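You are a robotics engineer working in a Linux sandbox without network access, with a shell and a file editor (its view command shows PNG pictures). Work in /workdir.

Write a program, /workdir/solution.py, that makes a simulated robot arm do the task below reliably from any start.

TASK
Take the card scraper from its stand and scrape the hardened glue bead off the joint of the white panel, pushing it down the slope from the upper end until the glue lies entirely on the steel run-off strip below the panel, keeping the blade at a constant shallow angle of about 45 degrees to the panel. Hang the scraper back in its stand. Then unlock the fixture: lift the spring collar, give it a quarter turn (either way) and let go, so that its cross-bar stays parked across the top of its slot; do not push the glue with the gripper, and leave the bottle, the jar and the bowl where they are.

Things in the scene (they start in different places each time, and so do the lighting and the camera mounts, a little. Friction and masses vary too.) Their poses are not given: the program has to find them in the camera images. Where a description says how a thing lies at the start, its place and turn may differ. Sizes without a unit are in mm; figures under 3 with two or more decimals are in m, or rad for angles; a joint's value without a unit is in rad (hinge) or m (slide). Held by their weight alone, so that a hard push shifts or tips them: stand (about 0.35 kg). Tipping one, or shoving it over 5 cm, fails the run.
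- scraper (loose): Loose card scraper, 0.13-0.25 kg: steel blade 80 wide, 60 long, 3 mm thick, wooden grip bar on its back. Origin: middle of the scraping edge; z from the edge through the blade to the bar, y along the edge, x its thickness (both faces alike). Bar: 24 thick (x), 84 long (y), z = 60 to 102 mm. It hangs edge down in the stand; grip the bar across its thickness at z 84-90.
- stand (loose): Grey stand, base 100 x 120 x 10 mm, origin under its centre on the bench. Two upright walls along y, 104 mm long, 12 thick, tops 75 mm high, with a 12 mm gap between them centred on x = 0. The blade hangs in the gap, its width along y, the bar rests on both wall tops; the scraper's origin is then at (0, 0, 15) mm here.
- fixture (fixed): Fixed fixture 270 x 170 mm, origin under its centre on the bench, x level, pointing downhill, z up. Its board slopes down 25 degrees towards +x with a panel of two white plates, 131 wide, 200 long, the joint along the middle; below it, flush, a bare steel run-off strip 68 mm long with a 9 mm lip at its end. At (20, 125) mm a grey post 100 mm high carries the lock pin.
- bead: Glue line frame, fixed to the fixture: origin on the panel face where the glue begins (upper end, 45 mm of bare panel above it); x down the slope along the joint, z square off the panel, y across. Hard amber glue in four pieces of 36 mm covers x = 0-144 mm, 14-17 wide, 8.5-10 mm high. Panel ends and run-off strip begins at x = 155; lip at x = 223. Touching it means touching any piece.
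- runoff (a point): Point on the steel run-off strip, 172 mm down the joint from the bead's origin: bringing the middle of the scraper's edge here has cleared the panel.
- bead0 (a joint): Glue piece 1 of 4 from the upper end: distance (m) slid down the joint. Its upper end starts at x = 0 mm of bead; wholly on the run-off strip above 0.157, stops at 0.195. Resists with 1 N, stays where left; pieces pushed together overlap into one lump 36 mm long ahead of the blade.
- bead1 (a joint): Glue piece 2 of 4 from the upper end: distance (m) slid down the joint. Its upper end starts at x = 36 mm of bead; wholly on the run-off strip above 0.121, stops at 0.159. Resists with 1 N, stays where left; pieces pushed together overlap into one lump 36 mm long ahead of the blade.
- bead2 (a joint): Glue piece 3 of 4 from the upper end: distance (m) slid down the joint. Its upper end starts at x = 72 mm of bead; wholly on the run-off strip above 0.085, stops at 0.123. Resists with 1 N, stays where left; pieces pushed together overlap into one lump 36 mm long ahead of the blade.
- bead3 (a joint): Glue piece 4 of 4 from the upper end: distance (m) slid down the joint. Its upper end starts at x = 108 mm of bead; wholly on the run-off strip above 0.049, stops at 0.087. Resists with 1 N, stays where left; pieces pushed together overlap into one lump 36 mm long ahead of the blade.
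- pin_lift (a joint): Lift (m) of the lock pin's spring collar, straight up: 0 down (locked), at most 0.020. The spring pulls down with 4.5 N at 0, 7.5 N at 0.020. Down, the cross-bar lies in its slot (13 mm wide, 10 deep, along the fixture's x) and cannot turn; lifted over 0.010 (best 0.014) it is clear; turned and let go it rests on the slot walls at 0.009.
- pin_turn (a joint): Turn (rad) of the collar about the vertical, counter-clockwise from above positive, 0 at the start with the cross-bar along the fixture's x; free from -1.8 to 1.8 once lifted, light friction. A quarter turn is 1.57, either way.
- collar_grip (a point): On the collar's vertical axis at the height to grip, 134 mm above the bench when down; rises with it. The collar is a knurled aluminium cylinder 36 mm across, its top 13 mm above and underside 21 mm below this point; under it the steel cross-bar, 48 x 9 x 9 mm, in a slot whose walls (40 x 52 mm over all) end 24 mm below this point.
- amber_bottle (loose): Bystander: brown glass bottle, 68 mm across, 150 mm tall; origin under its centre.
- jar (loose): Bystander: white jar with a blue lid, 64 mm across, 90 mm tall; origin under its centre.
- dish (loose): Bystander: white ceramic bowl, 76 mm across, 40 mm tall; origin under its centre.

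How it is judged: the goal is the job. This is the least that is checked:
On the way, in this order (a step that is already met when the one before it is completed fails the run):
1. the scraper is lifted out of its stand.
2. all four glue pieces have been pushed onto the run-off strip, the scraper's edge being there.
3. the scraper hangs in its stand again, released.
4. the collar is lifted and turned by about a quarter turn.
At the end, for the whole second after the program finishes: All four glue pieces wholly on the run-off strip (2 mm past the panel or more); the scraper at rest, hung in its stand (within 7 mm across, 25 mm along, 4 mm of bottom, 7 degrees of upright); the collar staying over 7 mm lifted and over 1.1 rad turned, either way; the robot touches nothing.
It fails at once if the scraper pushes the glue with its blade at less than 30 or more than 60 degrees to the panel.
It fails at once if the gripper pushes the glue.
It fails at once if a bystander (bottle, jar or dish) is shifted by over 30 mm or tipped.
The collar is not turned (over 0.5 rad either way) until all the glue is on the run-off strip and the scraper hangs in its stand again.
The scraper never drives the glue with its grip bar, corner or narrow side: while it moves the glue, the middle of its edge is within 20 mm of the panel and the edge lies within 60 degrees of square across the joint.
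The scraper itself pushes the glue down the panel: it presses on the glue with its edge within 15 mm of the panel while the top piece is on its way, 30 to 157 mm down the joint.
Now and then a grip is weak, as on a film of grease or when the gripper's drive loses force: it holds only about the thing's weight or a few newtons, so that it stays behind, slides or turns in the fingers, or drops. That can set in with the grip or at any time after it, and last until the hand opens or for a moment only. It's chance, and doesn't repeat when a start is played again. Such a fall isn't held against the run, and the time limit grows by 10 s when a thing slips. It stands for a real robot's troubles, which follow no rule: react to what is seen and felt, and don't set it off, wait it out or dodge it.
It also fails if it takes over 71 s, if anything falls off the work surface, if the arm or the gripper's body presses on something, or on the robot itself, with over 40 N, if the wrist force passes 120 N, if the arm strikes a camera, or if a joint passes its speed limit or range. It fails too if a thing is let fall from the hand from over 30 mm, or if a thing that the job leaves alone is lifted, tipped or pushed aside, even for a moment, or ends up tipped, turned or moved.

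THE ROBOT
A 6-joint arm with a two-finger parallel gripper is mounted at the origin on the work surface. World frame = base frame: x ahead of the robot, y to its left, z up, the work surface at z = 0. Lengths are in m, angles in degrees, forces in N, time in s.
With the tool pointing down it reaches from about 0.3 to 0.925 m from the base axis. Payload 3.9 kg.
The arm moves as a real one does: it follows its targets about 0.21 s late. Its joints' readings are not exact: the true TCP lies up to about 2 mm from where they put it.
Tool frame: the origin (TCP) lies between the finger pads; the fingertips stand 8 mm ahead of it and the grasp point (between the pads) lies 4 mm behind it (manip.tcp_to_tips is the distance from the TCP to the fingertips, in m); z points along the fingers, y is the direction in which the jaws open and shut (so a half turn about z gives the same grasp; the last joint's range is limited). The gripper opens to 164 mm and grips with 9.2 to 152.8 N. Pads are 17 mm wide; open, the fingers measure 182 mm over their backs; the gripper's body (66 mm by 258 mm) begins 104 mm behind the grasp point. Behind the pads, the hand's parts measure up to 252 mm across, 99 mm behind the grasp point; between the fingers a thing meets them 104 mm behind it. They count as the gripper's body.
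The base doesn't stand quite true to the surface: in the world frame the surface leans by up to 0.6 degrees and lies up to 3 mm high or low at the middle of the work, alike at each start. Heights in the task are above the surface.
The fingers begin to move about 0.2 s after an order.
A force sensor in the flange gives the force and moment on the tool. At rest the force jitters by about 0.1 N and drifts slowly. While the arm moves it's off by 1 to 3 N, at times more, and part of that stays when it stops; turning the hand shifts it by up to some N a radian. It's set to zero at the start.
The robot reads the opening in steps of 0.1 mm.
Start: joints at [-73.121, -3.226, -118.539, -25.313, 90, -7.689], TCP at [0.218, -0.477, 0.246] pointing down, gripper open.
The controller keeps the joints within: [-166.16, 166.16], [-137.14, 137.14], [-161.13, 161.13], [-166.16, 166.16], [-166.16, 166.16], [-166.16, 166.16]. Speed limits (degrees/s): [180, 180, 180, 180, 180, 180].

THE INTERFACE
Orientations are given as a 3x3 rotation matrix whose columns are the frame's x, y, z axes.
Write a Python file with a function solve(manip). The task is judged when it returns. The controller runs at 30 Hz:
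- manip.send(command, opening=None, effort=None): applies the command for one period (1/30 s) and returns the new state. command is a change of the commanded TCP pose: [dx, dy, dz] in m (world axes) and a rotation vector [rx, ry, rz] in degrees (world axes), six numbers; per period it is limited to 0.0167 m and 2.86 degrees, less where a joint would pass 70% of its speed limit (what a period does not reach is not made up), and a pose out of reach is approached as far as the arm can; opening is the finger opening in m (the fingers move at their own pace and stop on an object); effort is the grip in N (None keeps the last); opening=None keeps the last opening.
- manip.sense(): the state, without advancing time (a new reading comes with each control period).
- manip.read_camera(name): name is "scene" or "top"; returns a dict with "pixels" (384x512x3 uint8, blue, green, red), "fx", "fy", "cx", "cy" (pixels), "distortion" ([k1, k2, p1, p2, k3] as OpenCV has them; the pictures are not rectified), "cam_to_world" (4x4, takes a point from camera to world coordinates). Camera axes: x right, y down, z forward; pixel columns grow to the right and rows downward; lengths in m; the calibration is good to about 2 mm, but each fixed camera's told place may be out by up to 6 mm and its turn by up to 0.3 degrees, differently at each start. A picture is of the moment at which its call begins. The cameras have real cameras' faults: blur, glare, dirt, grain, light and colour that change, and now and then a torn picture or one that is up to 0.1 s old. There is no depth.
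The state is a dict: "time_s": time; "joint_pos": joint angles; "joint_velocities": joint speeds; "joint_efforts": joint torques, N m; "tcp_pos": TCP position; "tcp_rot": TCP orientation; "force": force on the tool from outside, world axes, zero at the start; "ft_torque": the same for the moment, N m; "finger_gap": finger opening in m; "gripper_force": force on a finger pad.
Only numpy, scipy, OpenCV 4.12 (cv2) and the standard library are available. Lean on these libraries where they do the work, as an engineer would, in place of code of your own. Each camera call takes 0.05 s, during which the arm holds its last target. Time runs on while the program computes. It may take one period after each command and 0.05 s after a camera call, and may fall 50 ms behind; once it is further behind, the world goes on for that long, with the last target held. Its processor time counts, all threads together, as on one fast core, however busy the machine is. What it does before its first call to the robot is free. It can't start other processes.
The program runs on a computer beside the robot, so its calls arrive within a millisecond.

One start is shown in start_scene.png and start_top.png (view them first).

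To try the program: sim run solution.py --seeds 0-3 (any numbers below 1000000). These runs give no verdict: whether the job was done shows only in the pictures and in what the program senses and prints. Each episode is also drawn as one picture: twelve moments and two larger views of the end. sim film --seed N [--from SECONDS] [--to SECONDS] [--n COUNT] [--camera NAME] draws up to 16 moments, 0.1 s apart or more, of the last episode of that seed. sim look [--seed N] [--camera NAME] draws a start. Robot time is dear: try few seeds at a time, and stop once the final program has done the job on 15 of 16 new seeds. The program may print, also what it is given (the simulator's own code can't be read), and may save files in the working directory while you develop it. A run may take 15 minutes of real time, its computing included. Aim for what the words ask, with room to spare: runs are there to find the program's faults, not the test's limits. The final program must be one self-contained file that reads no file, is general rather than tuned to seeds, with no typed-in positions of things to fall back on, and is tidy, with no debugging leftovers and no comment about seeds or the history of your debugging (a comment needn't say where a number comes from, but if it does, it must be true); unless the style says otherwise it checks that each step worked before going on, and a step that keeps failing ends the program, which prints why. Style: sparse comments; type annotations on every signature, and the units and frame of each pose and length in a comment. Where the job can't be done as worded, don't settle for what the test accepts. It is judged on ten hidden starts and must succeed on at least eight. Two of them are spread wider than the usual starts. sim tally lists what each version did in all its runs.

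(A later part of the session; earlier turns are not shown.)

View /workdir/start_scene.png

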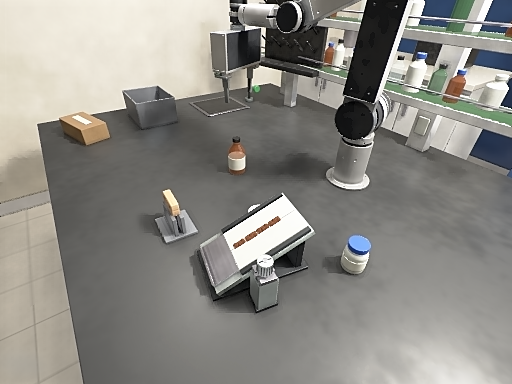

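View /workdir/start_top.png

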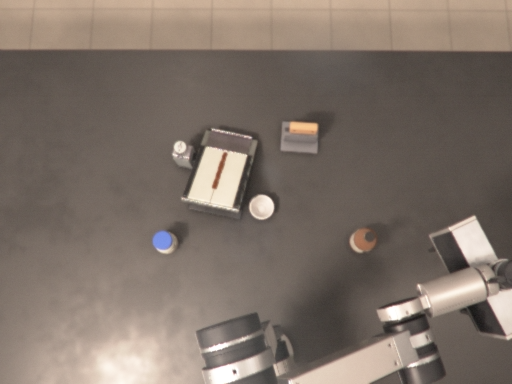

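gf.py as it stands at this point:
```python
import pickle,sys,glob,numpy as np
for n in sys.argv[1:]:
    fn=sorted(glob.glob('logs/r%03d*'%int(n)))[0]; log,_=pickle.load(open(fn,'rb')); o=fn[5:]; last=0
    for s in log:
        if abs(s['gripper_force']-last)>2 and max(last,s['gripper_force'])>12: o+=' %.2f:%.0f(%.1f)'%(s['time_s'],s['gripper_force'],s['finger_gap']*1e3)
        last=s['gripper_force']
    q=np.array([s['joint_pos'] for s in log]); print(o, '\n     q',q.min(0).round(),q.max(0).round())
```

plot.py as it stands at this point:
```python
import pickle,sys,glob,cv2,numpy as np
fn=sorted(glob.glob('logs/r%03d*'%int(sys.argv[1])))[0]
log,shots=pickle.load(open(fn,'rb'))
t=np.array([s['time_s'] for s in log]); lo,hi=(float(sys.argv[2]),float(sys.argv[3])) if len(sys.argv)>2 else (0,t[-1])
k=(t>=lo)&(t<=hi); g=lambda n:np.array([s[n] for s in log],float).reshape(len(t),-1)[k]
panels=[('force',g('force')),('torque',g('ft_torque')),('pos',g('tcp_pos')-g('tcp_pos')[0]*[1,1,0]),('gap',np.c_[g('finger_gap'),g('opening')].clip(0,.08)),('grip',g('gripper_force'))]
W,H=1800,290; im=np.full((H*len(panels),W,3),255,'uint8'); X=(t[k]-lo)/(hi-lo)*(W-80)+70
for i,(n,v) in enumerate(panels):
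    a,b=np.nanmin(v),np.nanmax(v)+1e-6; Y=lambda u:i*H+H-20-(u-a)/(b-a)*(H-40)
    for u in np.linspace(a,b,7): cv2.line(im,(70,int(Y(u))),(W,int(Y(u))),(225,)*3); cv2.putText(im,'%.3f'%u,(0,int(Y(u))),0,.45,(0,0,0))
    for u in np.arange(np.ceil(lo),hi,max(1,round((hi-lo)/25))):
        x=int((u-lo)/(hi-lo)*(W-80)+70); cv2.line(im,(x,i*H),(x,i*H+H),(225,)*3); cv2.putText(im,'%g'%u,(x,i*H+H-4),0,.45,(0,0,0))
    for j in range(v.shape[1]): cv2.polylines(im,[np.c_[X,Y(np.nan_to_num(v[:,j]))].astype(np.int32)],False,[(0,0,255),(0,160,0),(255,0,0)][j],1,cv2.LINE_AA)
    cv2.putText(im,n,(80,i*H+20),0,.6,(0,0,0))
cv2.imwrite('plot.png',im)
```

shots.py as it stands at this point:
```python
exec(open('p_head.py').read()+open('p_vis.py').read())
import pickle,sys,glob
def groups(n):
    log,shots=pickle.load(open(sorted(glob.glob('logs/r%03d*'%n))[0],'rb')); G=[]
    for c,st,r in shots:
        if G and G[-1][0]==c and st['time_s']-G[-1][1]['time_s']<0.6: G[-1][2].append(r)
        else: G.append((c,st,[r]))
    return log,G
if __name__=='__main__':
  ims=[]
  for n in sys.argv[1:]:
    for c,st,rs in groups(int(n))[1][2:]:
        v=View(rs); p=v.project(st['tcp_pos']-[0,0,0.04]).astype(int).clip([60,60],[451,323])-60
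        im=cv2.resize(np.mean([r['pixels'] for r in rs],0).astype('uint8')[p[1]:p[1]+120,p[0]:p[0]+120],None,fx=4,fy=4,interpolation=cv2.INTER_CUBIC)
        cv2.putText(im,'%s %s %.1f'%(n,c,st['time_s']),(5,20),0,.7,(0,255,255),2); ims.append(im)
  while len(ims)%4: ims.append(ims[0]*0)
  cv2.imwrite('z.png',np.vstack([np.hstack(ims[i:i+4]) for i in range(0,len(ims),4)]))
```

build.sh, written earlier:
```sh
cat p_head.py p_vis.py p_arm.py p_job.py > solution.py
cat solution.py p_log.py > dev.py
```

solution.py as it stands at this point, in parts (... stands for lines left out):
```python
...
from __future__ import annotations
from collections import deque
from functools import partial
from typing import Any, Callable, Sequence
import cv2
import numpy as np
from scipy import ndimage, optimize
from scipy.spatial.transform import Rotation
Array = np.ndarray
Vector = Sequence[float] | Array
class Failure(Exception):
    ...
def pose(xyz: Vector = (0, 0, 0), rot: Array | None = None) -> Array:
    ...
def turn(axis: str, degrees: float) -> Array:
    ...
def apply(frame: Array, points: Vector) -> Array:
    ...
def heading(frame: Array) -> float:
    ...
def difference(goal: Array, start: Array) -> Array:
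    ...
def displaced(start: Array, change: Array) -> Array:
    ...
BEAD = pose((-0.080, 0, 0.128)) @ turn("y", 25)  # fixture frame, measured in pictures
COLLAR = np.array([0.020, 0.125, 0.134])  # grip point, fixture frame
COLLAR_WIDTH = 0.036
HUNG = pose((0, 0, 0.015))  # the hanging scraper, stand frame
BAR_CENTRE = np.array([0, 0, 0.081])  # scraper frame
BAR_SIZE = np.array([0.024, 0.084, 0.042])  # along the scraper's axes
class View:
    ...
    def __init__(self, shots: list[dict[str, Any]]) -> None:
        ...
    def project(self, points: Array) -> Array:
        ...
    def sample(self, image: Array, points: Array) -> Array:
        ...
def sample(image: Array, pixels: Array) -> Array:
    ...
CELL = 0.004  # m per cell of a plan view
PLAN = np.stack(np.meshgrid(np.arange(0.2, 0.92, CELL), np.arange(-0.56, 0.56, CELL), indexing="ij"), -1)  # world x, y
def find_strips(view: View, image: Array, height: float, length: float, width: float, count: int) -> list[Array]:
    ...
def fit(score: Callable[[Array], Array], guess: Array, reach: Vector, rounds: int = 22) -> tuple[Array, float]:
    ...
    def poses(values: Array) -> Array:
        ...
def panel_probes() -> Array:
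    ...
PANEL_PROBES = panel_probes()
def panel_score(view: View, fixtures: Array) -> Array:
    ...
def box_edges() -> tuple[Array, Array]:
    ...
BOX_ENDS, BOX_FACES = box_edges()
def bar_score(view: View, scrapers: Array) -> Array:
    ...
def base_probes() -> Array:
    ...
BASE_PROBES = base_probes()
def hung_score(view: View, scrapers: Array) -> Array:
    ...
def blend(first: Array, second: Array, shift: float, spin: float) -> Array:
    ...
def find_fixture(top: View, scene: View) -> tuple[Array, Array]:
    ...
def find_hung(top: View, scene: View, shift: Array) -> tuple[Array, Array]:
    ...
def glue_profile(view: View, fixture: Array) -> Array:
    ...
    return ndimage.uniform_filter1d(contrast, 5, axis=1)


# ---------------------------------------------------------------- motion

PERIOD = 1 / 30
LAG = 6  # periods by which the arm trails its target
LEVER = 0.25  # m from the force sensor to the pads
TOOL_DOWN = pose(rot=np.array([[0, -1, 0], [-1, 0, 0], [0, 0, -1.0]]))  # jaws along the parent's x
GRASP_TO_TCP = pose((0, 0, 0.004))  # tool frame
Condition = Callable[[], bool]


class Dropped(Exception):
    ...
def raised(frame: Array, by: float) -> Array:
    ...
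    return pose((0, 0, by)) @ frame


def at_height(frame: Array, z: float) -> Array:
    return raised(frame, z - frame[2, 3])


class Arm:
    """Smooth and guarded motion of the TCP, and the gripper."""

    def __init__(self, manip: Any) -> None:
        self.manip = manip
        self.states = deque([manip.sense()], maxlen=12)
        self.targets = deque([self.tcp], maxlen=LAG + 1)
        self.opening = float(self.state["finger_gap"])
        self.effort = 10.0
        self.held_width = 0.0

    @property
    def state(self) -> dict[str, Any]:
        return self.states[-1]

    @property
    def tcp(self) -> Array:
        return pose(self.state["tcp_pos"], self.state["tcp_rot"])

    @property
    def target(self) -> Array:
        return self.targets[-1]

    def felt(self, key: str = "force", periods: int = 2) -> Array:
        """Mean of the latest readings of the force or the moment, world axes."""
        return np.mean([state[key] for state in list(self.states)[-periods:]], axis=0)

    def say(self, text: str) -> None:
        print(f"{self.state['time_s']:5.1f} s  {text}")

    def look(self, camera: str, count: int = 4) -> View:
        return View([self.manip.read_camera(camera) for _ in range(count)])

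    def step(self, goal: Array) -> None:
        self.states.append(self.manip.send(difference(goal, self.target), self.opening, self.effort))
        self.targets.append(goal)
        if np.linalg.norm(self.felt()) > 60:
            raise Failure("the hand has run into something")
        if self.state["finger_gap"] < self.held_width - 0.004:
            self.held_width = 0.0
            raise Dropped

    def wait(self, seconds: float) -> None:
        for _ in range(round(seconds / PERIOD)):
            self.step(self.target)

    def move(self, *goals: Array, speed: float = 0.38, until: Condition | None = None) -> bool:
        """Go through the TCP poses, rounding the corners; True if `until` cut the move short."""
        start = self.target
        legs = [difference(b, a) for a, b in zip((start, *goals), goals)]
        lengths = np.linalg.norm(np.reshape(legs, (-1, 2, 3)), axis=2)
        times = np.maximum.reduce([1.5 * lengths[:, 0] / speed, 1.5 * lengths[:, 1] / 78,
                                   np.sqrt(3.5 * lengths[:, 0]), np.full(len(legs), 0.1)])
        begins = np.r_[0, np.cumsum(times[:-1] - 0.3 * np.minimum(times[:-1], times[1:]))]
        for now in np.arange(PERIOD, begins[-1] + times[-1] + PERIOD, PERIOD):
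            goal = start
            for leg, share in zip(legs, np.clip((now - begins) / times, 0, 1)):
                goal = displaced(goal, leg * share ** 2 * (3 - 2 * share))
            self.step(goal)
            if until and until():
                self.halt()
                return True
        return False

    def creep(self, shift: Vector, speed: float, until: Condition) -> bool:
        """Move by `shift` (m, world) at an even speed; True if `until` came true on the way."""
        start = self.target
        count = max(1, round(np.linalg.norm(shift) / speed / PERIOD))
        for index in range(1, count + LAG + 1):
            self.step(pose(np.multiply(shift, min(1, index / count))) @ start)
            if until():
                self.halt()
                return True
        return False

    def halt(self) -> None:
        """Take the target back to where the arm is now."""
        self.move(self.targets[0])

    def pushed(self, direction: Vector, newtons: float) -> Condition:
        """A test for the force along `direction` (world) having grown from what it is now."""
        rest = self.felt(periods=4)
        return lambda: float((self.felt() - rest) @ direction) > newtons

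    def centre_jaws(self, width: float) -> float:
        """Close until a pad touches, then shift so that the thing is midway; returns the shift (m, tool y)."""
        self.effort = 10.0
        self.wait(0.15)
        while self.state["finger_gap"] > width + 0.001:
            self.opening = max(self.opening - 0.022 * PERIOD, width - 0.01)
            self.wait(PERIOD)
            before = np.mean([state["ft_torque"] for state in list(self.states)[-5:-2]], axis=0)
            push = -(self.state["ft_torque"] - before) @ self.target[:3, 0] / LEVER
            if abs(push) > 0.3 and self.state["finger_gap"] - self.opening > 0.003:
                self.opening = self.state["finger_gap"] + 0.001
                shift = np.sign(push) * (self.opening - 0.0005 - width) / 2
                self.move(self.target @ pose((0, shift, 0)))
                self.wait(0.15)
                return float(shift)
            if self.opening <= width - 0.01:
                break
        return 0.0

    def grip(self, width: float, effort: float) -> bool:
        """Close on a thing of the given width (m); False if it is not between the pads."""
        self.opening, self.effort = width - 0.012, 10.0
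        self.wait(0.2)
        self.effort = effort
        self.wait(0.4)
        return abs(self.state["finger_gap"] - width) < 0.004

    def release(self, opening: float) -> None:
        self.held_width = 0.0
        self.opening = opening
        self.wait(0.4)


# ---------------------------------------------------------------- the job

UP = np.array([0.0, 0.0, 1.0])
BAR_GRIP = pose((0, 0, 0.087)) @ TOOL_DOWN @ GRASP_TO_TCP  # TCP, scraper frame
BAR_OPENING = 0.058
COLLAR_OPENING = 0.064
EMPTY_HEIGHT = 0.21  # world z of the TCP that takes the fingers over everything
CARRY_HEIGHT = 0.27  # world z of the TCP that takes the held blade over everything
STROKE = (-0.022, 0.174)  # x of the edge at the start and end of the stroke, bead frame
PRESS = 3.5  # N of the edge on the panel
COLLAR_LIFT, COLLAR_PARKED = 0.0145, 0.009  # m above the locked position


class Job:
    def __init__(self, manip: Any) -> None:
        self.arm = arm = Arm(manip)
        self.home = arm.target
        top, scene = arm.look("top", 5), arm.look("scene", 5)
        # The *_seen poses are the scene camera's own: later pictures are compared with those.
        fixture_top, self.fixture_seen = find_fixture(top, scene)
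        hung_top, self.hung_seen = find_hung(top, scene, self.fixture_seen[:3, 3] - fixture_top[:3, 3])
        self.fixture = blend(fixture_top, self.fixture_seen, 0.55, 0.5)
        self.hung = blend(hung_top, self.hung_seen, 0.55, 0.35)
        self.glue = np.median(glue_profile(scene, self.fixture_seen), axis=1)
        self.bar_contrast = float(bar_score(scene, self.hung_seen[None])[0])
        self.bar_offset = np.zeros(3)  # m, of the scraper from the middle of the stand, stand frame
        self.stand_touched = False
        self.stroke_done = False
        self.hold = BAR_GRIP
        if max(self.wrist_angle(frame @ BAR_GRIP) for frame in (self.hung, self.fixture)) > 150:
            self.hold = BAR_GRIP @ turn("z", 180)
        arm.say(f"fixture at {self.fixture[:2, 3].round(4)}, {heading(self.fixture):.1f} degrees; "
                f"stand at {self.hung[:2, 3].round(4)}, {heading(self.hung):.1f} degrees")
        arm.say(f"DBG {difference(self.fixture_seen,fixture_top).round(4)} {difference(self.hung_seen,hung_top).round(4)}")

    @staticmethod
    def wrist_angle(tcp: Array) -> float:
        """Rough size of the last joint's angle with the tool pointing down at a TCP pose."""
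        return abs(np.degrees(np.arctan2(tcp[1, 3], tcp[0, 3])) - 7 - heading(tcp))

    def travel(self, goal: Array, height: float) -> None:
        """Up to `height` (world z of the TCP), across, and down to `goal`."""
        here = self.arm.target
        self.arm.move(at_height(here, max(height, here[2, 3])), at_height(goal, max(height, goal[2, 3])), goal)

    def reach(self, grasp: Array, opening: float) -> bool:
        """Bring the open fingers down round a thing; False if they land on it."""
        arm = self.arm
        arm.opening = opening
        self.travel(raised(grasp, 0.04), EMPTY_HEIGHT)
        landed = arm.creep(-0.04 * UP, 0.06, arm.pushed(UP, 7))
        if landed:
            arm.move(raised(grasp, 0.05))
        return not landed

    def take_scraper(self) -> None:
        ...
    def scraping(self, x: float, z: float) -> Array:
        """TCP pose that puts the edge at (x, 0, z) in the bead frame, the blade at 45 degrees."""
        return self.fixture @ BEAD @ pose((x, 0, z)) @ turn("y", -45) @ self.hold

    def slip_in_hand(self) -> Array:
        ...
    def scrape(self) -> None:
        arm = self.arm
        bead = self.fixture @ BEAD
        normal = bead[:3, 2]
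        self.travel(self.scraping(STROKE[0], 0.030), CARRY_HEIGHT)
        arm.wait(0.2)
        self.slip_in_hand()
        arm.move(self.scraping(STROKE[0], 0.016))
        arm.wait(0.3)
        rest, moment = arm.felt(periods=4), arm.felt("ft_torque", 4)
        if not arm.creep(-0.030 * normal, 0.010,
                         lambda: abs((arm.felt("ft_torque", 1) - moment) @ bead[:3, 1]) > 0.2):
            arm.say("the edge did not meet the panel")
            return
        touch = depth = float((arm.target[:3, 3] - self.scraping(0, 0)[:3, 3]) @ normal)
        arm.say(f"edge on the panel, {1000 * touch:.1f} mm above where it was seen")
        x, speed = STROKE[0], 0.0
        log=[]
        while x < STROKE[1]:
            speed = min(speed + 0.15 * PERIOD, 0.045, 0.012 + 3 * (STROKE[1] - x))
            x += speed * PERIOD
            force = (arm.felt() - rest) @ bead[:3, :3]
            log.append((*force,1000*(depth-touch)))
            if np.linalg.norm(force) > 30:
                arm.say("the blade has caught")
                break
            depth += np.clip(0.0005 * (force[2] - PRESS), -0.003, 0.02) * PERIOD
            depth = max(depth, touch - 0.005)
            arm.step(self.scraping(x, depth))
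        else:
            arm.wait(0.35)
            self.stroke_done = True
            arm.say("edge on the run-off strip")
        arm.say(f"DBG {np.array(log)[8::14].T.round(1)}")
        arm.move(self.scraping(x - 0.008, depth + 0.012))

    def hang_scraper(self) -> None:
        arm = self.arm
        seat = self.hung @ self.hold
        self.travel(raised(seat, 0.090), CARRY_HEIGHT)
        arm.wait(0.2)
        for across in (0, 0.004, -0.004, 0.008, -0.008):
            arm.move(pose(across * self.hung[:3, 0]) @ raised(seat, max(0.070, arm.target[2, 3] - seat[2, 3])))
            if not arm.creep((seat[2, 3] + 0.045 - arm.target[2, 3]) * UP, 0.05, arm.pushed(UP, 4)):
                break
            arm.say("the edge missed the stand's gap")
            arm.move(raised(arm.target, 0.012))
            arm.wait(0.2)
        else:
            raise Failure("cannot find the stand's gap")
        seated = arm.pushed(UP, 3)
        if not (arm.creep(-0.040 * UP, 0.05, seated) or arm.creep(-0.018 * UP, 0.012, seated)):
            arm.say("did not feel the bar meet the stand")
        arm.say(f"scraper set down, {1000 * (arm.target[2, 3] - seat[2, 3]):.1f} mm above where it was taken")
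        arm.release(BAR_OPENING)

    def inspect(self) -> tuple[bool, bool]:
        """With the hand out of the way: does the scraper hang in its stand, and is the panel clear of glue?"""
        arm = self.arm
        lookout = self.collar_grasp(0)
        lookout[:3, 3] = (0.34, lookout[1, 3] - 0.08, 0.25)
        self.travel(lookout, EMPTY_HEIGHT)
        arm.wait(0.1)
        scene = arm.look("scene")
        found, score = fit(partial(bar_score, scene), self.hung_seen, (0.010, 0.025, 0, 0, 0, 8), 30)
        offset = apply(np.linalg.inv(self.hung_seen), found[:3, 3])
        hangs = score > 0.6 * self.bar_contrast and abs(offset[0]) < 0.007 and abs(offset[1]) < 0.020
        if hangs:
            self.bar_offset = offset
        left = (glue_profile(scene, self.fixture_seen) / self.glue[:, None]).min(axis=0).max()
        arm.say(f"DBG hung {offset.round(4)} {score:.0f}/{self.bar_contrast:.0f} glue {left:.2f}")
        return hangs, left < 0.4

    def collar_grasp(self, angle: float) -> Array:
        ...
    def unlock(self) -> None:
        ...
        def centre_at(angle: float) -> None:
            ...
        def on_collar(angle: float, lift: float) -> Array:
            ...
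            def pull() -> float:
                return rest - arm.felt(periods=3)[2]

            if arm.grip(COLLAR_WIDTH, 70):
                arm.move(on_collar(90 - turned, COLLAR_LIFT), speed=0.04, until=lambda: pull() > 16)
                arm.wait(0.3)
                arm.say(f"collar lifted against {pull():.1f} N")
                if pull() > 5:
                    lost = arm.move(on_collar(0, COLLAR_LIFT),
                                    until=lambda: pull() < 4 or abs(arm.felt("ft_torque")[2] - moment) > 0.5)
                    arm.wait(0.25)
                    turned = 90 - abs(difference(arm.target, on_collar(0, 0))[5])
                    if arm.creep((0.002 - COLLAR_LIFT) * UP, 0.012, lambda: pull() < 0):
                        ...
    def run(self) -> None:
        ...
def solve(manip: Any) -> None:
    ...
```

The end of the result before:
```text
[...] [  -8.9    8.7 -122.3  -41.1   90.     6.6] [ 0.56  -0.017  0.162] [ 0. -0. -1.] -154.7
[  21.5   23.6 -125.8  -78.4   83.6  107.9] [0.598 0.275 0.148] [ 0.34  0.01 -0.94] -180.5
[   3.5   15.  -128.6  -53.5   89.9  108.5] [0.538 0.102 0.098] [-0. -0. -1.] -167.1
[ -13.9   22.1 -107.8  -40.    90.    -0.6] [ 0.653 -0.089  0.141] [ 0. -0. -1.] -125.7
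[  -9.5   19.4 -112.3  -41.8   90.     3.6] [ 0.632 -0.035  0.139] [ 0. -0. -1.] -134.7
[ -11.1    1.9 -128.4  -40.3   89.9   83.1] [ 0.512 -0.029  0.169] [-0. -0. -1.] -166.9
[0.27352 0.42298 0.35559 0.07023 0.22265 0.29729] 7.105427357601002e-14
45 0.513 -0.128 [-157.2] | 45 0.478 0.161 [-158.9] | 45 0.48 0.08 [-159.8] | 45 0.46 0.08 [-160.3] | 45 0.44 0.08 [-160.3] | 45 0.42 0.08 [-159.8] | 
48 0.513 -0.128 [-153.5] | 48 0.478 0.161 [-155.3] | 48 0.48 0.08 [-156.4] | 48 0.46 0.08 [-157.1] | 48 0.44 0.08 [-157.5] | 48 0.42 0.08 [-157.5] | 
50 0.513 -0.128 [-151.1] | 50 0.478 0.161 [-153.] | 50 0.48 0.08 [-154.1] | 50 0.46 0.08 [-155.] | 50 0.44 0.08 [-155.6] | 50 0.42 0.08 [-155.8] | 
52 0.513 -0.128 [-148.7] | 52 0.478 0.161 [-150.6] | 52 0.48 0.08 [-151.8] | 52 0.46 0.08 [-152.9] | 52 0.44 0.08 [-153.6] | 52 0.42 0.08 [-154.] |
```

```bash
cd /workdir; python3 - <<'E'
s=open('p_arm.py').read()
s=s.replace('''class Arm:
''','''def joint_angles(tcp: Array) -> Array:
    """Joints 1 to 4 and, roughly, 6 for a TCP pose that points mostly down."""
    shoulder, upper, fore, side, wrist, hand = LINKS
    x, y, z = tcp[:3, 3] - hand * tcp[:3, 2]
    radius = np.sqrt(x * x + y * y - side ** 2)
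    base = np.arctan2(y, x) - np.arctan2(side, radius)
    pitch = np.arctan2(tcp[0, 2] * np.cos(base) + tcp[1, 2] * np.sin(base), -tcp[2, 2])
    out, up = radius - wrist * np.cos(pitch), z - wrist * np.sin(pitch) - shoulder
    bend = np.arccos(np.clip((out ** 2 + up ** 2 - upper ** 2 - fore ** 2) / (2 * upper * fore), -1, 1))
    lean = np.arctan2(out, up) - np.arctan2(fore * np.sin(bend), upper + fore * np.cos(bend))
    roll = (base - np.arctan2(tcp[1, 0], tcp[0, 0]) + np.pi) % (2 * np.pi) - np.pi
    return np.degrees([base, lean, -bend, np.pi / 2 - pitch - lean - bend, roll])


class Arm:
''')
s=s.replace('''LEVER = 0.25''','''LINKS = (0.2735, 0.4230, 0.3556, 0.0702, 0.2227, 0.2973)  # m, fitted to the arm's readings
JOINT_STEP = 3.5  # degrees a period; the controller drops part of a faster command
LEVER = 0.25''')
a=s.index('        for now in np.arange(PERIOD, begins'); b=s.index('            if until and until()')
s=s[:a]+'''
        def path(time: float) -> Array:
            frame = start
            for leg, share in zip(legs, np.clip((time - begins) / times, 0, 1)):
                frame = displaced(frame, leg * share ** 2 * (3 - 2 * share))
            return frame

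        now = 0.0
        while now < begins[-1] + times[-1]:
            swing = np.abs(joint_angles(path(now + PERIOD)) - joint_angles(self.target)).max()
            now += PERIOD / np.clip(swing / JOINT_STEP, 1, 5)
            self.step(path(now))
'''+s[b:]
s=s.replace('''    def creep(''','''    def settle(self) -> None:
        """Let the arm come to rest, and make up any part of the commands that the controller dropped."""
        self.wait(0.2)
        for _ in range(15):
            if np.abs(self.state["joint_velocities"]).max() < 1.5:
                break
            self.wait(PERIOD)
        goal, error = self.target, difference(self.target, self.tcp)
        if np.linalg.norm(error[:3]) > 0.005 or np.linalg.norm(error[3:]) > 1.5:
            self.say(f"DBG resync {error}")
            self.targets.extend([self.tcp] * (LAG + 1))
            self.move(goal, speed=0.1)
            self.wait(0.3)

    def creep(''')
open('p_arm.py','w').write(s)
s=open('p_job.py').read()
a=s.index('    @staticmethod'); b=s.index('    def travel')
s=s[:a]+s[b:]
s=s.replace('''        if max(self.wrist_angle(frame @ BAR_GRIP) for frame in (self.hung, self.fixture)) > 150:
            self.hold = BAR_GRIP @ turn("z", 180)
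''','''        if max(abs(joint_angles(frame @ BAR_GRIP)[4]) for frame in (self.hung, self.fixture)) > 150:
            self.hold = BAR_GRIP @ turn("z", 180)
        self.blade_angle = 45.0
        while self.blade_angle < 50 and joint_angles(self.scraping(STROKE[0], 0))[2] < -156:
            self.blade_angle += 1  # keeps the elbow off its limit when the fixture is near the base
''')
s=s.replace('turn("y", -45)','turn("y", self.blade_angle - 90)').replace(', the blade at 45 degrees."""',', the blade leaning uphill."""')
s=s.replace('''at_height(goal, max(height, goal[2, 3])), goal)
''','''at_height(goal, max(height, goal[2, 3])), goal)
        self.arm.settle()
''')
s=s.replace('''CARRY_HEIGHT)
        arm.wait(0.2)
''','''CARRY_HEIGHT)
''').replace('''EMPTY_HEIGHT)
        arm.wait(0.1)
''','''EMPTY_HEIGHT)
''')
s=s.replace('PRESS = 3.5','PRESS = 4.0').replace('0.0005 * (force','0.0003 * (force').replace("        x, speed = STROKE[0], 0.0\n","        x, speed = STROKE[0], 0.0\n        depth += 0.0003\n")
s=s.replace('''                    if arm.creep((0.002 - COLLAR_LIFT) * UP, 0.012, lambda: pull() < 0):''','''                    if (arm.creep(-0.004 * UP, 0.02, lambda: pull() < 1)
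                            or arm.creep(-0.006 * UP, 0.004, lambda: pull() < 1)):''')
open('p_job.py','w').write(s)
E
sh build.sh; python3 - <<'E'
exec(open('/workdir/solution.py').read())
import pickle,glob
S=pickle.load(open(glob.glob('/workdir/logs/r000*')[0],'rb'))[0]
print(np.abs([joint_angles(pose(s['tcp_pos'],s['tcp_rot']))-s['joint_pos'][[0,1,2,3,5]] for s in S]).max(0))
E
sim run dev.py --seeds 7-14 | cut -c1-170
```

```text
[0.00581742 0.01096758 0.01026035 0.00740013 0.68918985]
seed 7: ran (41.13 s, 0.28 s of it while the program computed)
  peaks (forces smoothed over 0.04 s; joint_speed as a share of its limit): {'wrist_N': 19.18, 'joint_speed': 0.43}
  printed:
      0.0 s  fixture at [0.4755 0.1628], -8.9 degrees; stand at [ 0.5991 -0.1533], 14.2 degrees
      0.0 s  DBG [-0.0044  0.003   0.      0.      0.     -0.0115] [-0.0019  0.0071  0.      0.      0.     -0.4962]
      7.1 s  scraper gripped, 1.1 mm from where it was seen
     10.3 s  DBG in hand [-0.005  -0.0086 -0.0022  0.4537  0.      0.    ] 26 29
     12.5 s  edge on the panel, 4.0 mm above where it was seen
     17.5 s  edge on the run-off strip
     17.5 s  DBG [[-2.  -1.3 -2.4 -3.8 -3.3 -4.4 -5.3 -6.4 -5.6 -5.6]
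     [ 0.  -0.6 -1.1 -1.3 -0.7 -1.  -1.1 -1.6 -1.1 -1.6]
     [ 6.9  3.7  2.   2.2  1.6  4.3  4.4  4.9  4.8  3.7]
     [ 0.4  0.6  0.5  0.2 -0.1 -0.3 -0.3 -0.2 -0.1 -0.1]]
     23.2 s  scraper set down, -1.0 mm above where it was taken
     26.2 s  DBG hung [ 0.0005 -0.0035  0.    ] 31/29 glue -0.05
     33.9 s  DBG collar [0.0044 0.0004 0.    ]
     35.6 s  collar lifted against 8.5 N
     38.6 s  collar set down at 9.3 mm, turned 90 degrees False
     39.8 s  done
    /workdir/logs/r007_15414.pkl end 39.825
seed 8: ran (43.09 s, 0.41 s of it while the program computed)
  peaks (forces smoothed over 0.04 s; joint_speed as a share of its limit): {'wrist_N': 15.77, 'joint_speed': 0.58}
  printed:
      0.0 s  fixture at [ 0.5155 -0.2412], 9.2 degrees; stand at [0.6215 0.1563], -5.8 degrees
      0.0 s  DBG [0.0002 0.0001 0.     0.     0.     0.0982] [0.0037 0.0056 0.     0.     0.     0.7741]
      8.2 s  scraper gripped, 1.5 mm from where it was seen
     11.6 s  DBG in hand [ 7.0000e-04 -1.4800e-02 -2.0000e-04 -2.7572e+00 -0.0000e+00  0.0000e+00] 16 10
     13.8 s  edge on the panel, 4.3 mm above where it was seen
     18.8 s  edge on the run-off strip
     18.8 s  DBG [[-0.9 -0.8 -2.  -2.9 -2.6 -4.3 -4.7 -5.3 -5.4 -5.2]
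     [ 0.4  0.3  0.   0.4 -0.2  0.4  0.3  0.7  0.8 -0.1]
     [ 5.3  3.4  2.5  2.1  2.9  3.9  4.2  4.4  3.4  2.7]
     [ 0.3  0.3  0.2 -0.1 -0.2 -0.4 -0.4 -0.3 -0.3 -0.4]]
     24.8 s  scraper set down, -1.0 mm above where it was taken
     28.1 s  DBG hung [0.0039 0.0008 0.    ] 15/10 glue -0.05
     35.8 s  DBG collar [0.0017 0.0028 0.    ]
     37.6 s  collar lifted against 8.7 N
     40.6 s  collar set down at 9.3 mm, turned 90 degrees False
     41.8 s  done
    /workdir/logs/r006_18933.pkl end 41.7917
seed 9: ran (40.7 s, 0.35 s of it while the program computed)
  peaks (forces smoothed over 0.04 s; joint_speed as a share of its limit): {'wrist_N': 15.57, 'joint_speed': 0.43}
  printed:
      0.0 s  fixture at [0.5079 0.0935], 8.8 degrees; stand at [ 0.6359 -0.1797], 19.2 degrees
      0.0 s  DBG [-0.0115  0.0012  0.      0.      0.      0.211 ] [-0.0078  0.0088  0.      0.      0.     -0.6201]
      7.0 s  scraper gripped, 3.3 mm from where it was seen
     10.0 s  DBG in hand [-0.005  -0.011  -0.0033 -0.4759 -0.     -0.    ] 16 25
     12.2 s  edge on the panel, 3.7 mm above where it was seen
     17.2 s  edge on the run-off strip
     17.2 s  DBG [[-1.9 -1.2 -2.3 -2.5 -2.3 -4.4 -3.8 -5.8 -5.5 -5. ]
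     [ 0.2 -0.5  0.1  0.1  0.1  0.1  0.2  0.3  0.2  0. ]
     [ 7.2  4.2  1.4  0.9  1.4  3.2  4.1  5.6  4.2  3.2]
     [ 0.4  0.6  0.4  0.  -0.4 -0.6 -0.6 -0.5 -0.4 -0.4]]
     22.8 s  scraper set down, -0.6 mm above where it was taken
     25.7 s  DBG hung [ 0.0014 -0.0033  0.    ] 17/25 glue 0.01
     33.4 s  DBG collar [ 0.0028 -0.0014  0.    ]
     35.2 s  collar lifted against 8.4 N
     38.2 s  collar set down at 9.3 mm, turned 90 degrees False
     39.4 s  done
    /workdir/logs/r005_16777.pkl end 39.4
seed 10: ran (44.14 s, 0.36 s of it while the program computed)
  peaks (forces smoothed over 0.04 s; joint_speed as a share of its limit): {'wrist_N': 16.53, 'joint_speed': 0.54}
  printed:
      0.0 s  fixture at [ 0.5538 -0.2674], -11.6 degrees; stand at [0.5068 0.25  ], 15.5 degrees
      0.0 s  DBG [ 0.001   0.0025  0.      0.      0.     -0.1981] [0.0025 0.0051 0.     0.     0.     0.076 ]
      8.4 s  scraper gripped, 0.3 mm from where it was seen
     11.9 s  DBG in hand [-0.0047 -0.0045 -0.005   2.9024  0.      0.    ] 23 18
     14.0 s  edge on the panel, 5.0 mm above where it was seen
     19.0 s  edge on the run-off strip
     19.0 s  DBG [[-0.9 -0.7 -1.5 -2.6 -2.1 -3.7 -4.  -4.9 -4.9 -4.8]
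     [ 0.   0.3  0.2  0.1  0.1  0.5  0.8  1.   0.4  0.7]
     [ 5.9  3.3  2.4  2.2  2.4  3.5  3.7  4.1  4.6  3.5]
     [ 0.4  0.5  0.3  0.  -0.2 -0.4 -0.4 -0.4 -0.3 -0.3]]
     25.6 s  scraper set down, -0.6 mm above where it was taken
     28.8 s  DBG hung [0.0012 0.0026 0.    ] 20/18 glue 0.01
     36.8 s  DBG collar [ 0.0028 -0.0024  0.    ]
     38.6 s  collar lifted against 9.3 N
     41.6 s  collar set down at 9.0 mm, turned 90 degrees False
     42.8 s  done
    /workdir/logs/r008_19423.pkl end 42.8417
seed 11: ran (42.58 s, 0.6 s of it while the program computed)
  peaks (forces smoothed over 0.04 s; joint_speed as a share of its limit): {'wrist_N': 13.65, 'joint_speed': 0.58}
  printed:
      0.0 s  fixture at [ 0.5137 -0.2745], -14.7 degrees; stand at [0.6243 0.1076], -16.6 degrees
      0.0 s  DBG [ 0.0041 -0.0034  0.      0.      0.      0.3368] [ 0.0088  0.0015  0.      0.      0.     -0.6805]
      7.9 s  scraper gripped, 5.5 mm from where it was seen
     11.2 s  DBG in hand [-0.0031 -0.0148 -0.0075  0.9639  0.      0.    ] 20 28
     13.3 s  edge on the panel, 4.3 mm above where it was seen
     18.3 s  edge on the run-off strip
     18.3 s  DBG [[-1.7 -1.4 -1.8 -2.8 -3.1 -4.6 -4.1 -5.8 -5.9 -5.2]
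     [-0.3  0.5 -0.4  0.1 -0.7 -0.9 -0.4 -0.4 -0.8 -0.5]
     [ 5.   3.2  2.   2.3  2.3  4.1  4.8  4.4  3.8  4. ]
     [ 0.3  0.2  0.  -0.3 -0.5 -0.6 -0.6 -0.5 -0.5 -0.5]]
     24.3 s  scraper set down, -0.6 mm above where it was taken
     27.4 s  DBG hung [ 0.0009 -0.0009  0.    ] 25/28 glue 0.04
     35.3 s  DBG collar [0.0028 0.0022 0.    ]
     37.0 s  collar lifted against 8.9 N
     40.1 s  collar set down at 9.2 mm, turned 90 degrees False
     41.3 s  done
    /workdir/logs/r009_16438.pkl end 41.2833
seed 12: ran (50.83 s, 0.21 s of it while the program computed)
  peaks (forces smoothed over 0.04 s; joint_speed as a share of its limit): {'wrist_N': 14.2, 'joint_speed': 0.44}
  printed:
      0.0 s  fixture at [0.6216 0.0931], -10.5 degrees; stand at [ 0.5122 -0.0796], -18.6 degrees
      0.0 s  DBG [-9.0e-04 -6.0e-04  0.0e+00  0.0e+00  0.0e+00 -8.4e-01] [ 0.0031  0.004   0.      0.      0.     -1.9602]
      7.1 s  scraper gripped, 0.3 mm from where it was seen
      7.5 s  the scraper has left the hand
     10.9 s  DBG hung [-0.0003 -0.0041  0.    ] 20/15 glue 1.59
     17.2 s  scraper gripped, 0.0 mm from where it was seen
     19.6 s  DBG in hand [-0.005  -0.0086 -0.0058  1.8211  0.      0.    ] 18 15
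     21.9 s  edge on the panel, 3.0 mm above where it was seen
     26.9 s  edge on the run-off strip
     26.9 s  DBG [[-2.2 -1.1 -3.  -3.3 -3.7 -4.8 -4.5 -6.  -6.5 -6.3]
     [-0.3 -0.5 -0.6 -0.4 -0.4 -0.4  0.2 -0.8  0.3 -0.2]
     [ 4.2  2.5  2.2  1.9  2.4  4.4  4.   4.7  4.2  4. ]
     [ 0.3  0.2  0.  -0.3 -0.5 -0.6 -0.5 -0.4 -0.3 -0.3]]
     32.2 s  scraper set down, -0.2 mm above where it was taken
     35.3 s  DBG hung [0.0015 0.0009 0.    ] 15/15 glue -0.01
     43.5 s  DBG collar [ 0.0009 -0.0027  0.    ]
     45.3 s  collar lifted against 8.3 N
     48.3 s  collar set down at 9.2 mm, turned 90 degrees False
     49.5 s  done
    /workdir/logs/r012_17696.pkl end 49.525
seed 13: ran (42.04 s, 0.59 s of it while the program computed)
  peaks (forces smoothed over 0.04 s; joint_speed as a share of its limit): {'wrist_N': 14.22, 'joint_speed': 0.43}
  printed:
      0.0 s  fixture at [0.5726 0.1889], -7.8 degrees; stand at [ 0.6214 -0.0995], -22.8 degrees
      0.0 s  DBG [-0.0113 -0.0029  0.      0.      0.     -0.3184] [-0.0074  0.0019  0.      0.      0.      0.6673]
      7.6 s  scraper gripped, 1.9 mm from where it was seen
     10.5 s  DBG in hand [-0.0049 -0.0109 -0.0041  0.1766  0.     -0.    ] 29 36
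     12.8 s  edge on the panel, 2.7 mm above where it was seen
     17.8 s  edge on the run-off strip
     17.8 s  DBG [[-1.9 -1.1 -2.  -2.1 -2.9 -4.  -4.5 -5.4 -5.2 -5.5]
     [-0.  -0.6 -0.4 -0.3 -0.5 -0.3  0.  -0.3 -0.   0.1]
     [ 6.8  4.2  2.6  1.3  1.5  3.8  4.5  4.7  4.9  3.9]
     [ 0.4  0.6  0.6  0.3 -0.1 -0.3 -0.3 -0.2 -0.1 -0. ]]
     23.4 s  scraper set down, -1.0 mm above where it was taken
     26.5 s  DBG hung [ 0.0013 -0.0057  0.    ] 38/36 glue 0.01
     34.8 s  DBG collar [ 0.0013 -0.0009  0.    ]
     36.5 s  collar lifted against 8.6 N
     39.5 s  collar set down at 9.3 mm, turned 90 degrees False
     40.7 s  done
    /workdir/logs/r010_19170.pkl end 40.7417
seed 14: ran (40.68 s, 0.63 s of it while the program computed)
  peaks (forces smoothed over 0.04 s; joint_speed as a share of its limit): {'wrist_N': 12.86, 'joint_speed': 0.43}
  printed:
      0.0 s  fixture at [0.5343 0.2428], 11.6 degrees; stand at [ 0.4956 -0.0679], 9.9 degrees
      0.0 s  DBG [ 0.0016 -0.0023  0.      0.      0.     -0.0604] [ 0.0059  0.0036  0.      0.      0.     -0.6993]
      7.4 s  scraper gripped, 1.9 mm from where it was seen
     10.2 s  DBG in hand [-5.0000e-03 -3.5000e-03 -5.0000e-04  1.6601e+00  0.0000e+00  0.0000e+00] 25 25
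     12.3 s  edge on the panel, 4.3 mm above where it was seen
     17.3 s  edge on the run-off strip
     17.3 s  DBG [[-0.6 -0.7 -1.8 -1.9 -2.5 -4.2 -4.3 -5.7 -5.2 -5.3]
     [-0.5  0.  -0.6 -0.3 -0.6 -0.7 -1.  -0.1 -0.8 -0.8]
     [ 5.9  2.8  1.3  1.1  2.   4.   4.3  4.7  4.1  3.8]
     [ 0.4  0.5  0.3 -0.1 -0.5 -0.7 -0.6 -0.5 -0.4 -0.5]]
     23.1 s  scraper set down, -0.6 mm above where it was taken
     26.0 s  DBG hung [0.0004 0.001  0.    ] 27/25 glue 0.01
     33.4 s  DBG collar [ 0.0062 -0.0031  0.    ]
     35.1 s  collar lifted against 8.2 N
     38.2 s  collar set down at 9.2 mm, turned 90 degrees False
     39.4 s  done
    /workdir/logs/r011_18854.pkl end 39.3833
seed 7 drawn, picture: /workdir/pics/film_31_7.png
seed 8 drawn, picture: /workdir/pics/film_31_8.png
seed 9 drawn, picture: /workdir/pics/film_31_9.png
seed 10 drawn, picture: /workdir/pics/film_31_10.png
seed 11 drawn, picture: /workdir/pics/film_31_11.png
seed 12 drawn, picture: /workdir/pics/film_31_12.png
seed 13 drawn, picture: /workdir/pics/film_31_13.png
seed 14 drawn, picture: /workdir/pics/film_31_14.png
8 run
```

```bash
cd /workdir; python3 gf.py 5 6 7 8 9 10 11 12; python3 plot.py 12 5 9
cat > t5.py <<'E'
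from shots import *
exec(open('p_arm.py').read()+open('p_job.py').read())
ims=[]
for n in range(5,13):
    log,G=groups(n); t,s=View(G[0][2]),View(G[1][2]); 
    F=find_fixture(t,s); S=find_hung(t,s,F[1][:3,3]-F[0][:3,3])
    g=[x for x in log if x['gripper_force']>40 and x['finger_gap']<.03][3]; grip=pose(g['tcp_pos'],g['tcp_rot'])@np.linalg.inv(BAR_GRIP)
    c,st,rs=[x for x in G[2:] if x[1]['gripper_force']>20][0]; v=View(rs)
    P=pose(st['tcp_pos'],st['tcp_rot'])@np.linalg.inv(BAR_GRIP); bias=S[1][:3,3]-grip[:3,3]; print(n,bias.round(4),np.abs(st['joint_velocities']).max())
    c=v.project(apply(P,(0,0,.06))).astype(int)-40;k=6
    im=cv2.resize(rs[1]['pixels'][c[1]:c[1]+80,c[0]:c[0]+80],None,fx=k,fy=k,interpolation=cv2.INTER_CUBIC)
    for Q,col in((P,(255,0,0)),(pose(bias)@P,(0,0,255))):
        for e in BOX_ENDS*BAR_SIZE+BAR_CENTRE: cv2.polylines(im,[((v.project(apply(Q,e))-c+.5)*k-.5).round().astype(np.int32)],False,col,1)
    ims.append(im)
cv2.imwrite('z.png',np.vstack([np.hstack(ims[:4]),np.hstack(ims[4:])]))
E
python3 t5.py
```

View /workdir/plot.png

View /workdir/z.png

```text
r005_16777.pkl 6.75:80(23.6) 23.03:0(25.3) 34.03:70(35.3) 38.43:0(37.1) 
     q [ -73.  -33. -155.  -85.   90.   -8.] [ 16.  26. -99. -16.  94.  97.]
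r006_18933.pkl 7.88:80(23.6) 24.99:0(25.3) 36.42:70(35.3) 40.83:0(37.0) 
     q [ -73.  -24. -143.  -76.   90.  -49.] [   8.   24. -101.  -18.  108.  104.]
r007_15414.pkl 6.78:80(23.6) 23.46:0(25.3) 34.49:70(35.3) 38.86:0(37.1) 
     q [ -73.  -30. -154.  -89.   79.   -8.] [  26.   22. -105.  -19.   91.  123.]
r008_19423.pkl 8.03:53(23.7) 8.06:80(23.6) 25.81:0(25.3) 37.41:70(35.3) 41.88:0(37.1) 
     q [ -73.  -25. -145.  -80.   89.  -32.] [  19.   25. -109.  -20.  101.   94.]
r009_16438.pkl 7.67:80(23.6) 24.55:0(25.3) 35.88:70(35.3) 40.32:0(37.1) 
     q [ -73.  -20. -149.  -82.   89.  -30.] [   3.   24. -101.  -20.  101.  110.]
r010_19170.pkl 7.22:79(23.6) 23.61:0(25.3) 35.34:69(35.3) 39.77:0(37.1) 
     q [ -73.  -21. -144.  -81.   80.   -8.] [ 24.  26. -98. -20.  90. 119.]
r011_18854.pkl 7.07:79(23.6) 23.32:0(25.3) 34.02:70(35.3) 38.42:0(37.1) 
     q [ -73.  -20. -150.  -84.   87.   -8.] [  31.   24. -104.  -22.   92.  107.]
r012_17696.pkl 6.74:52(23.7) 6.78:80(23.6) 6.94:60(23.6) 6.97:19(23.8) 7.01:11(24.0) 16.84:80(23.6) 32.46:0(25.3) 44.09:69(35.3) 48.56:0(37.1) 
     q [ -73.  -29. -143.  -80.   83.   -8.] [ 12.  27. -96. -15.  90. 112.]
5 [-0.0005  0.0054 -0.0004] 1.2830431953270456
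6 [ 0.0034  0.003  -0.0002] 1.35103728594082
7 [-0.0017  0.0035 -0.0003] 1.0218841238102658
8 [ 0.0015  0.003  -0.0003] 1.3479584097816595
9 [-0.0012  0.0027 -0.0005] 1.1516898160241371
10 [-0.0048  0.0018 -0.0003] 1.4969462532797542
11 [ 0.0046  0.0024 -0.0003] 1.241280780328417
12 [ 0.0015  0.0023 -0.0003] 1.0466468405642588
```

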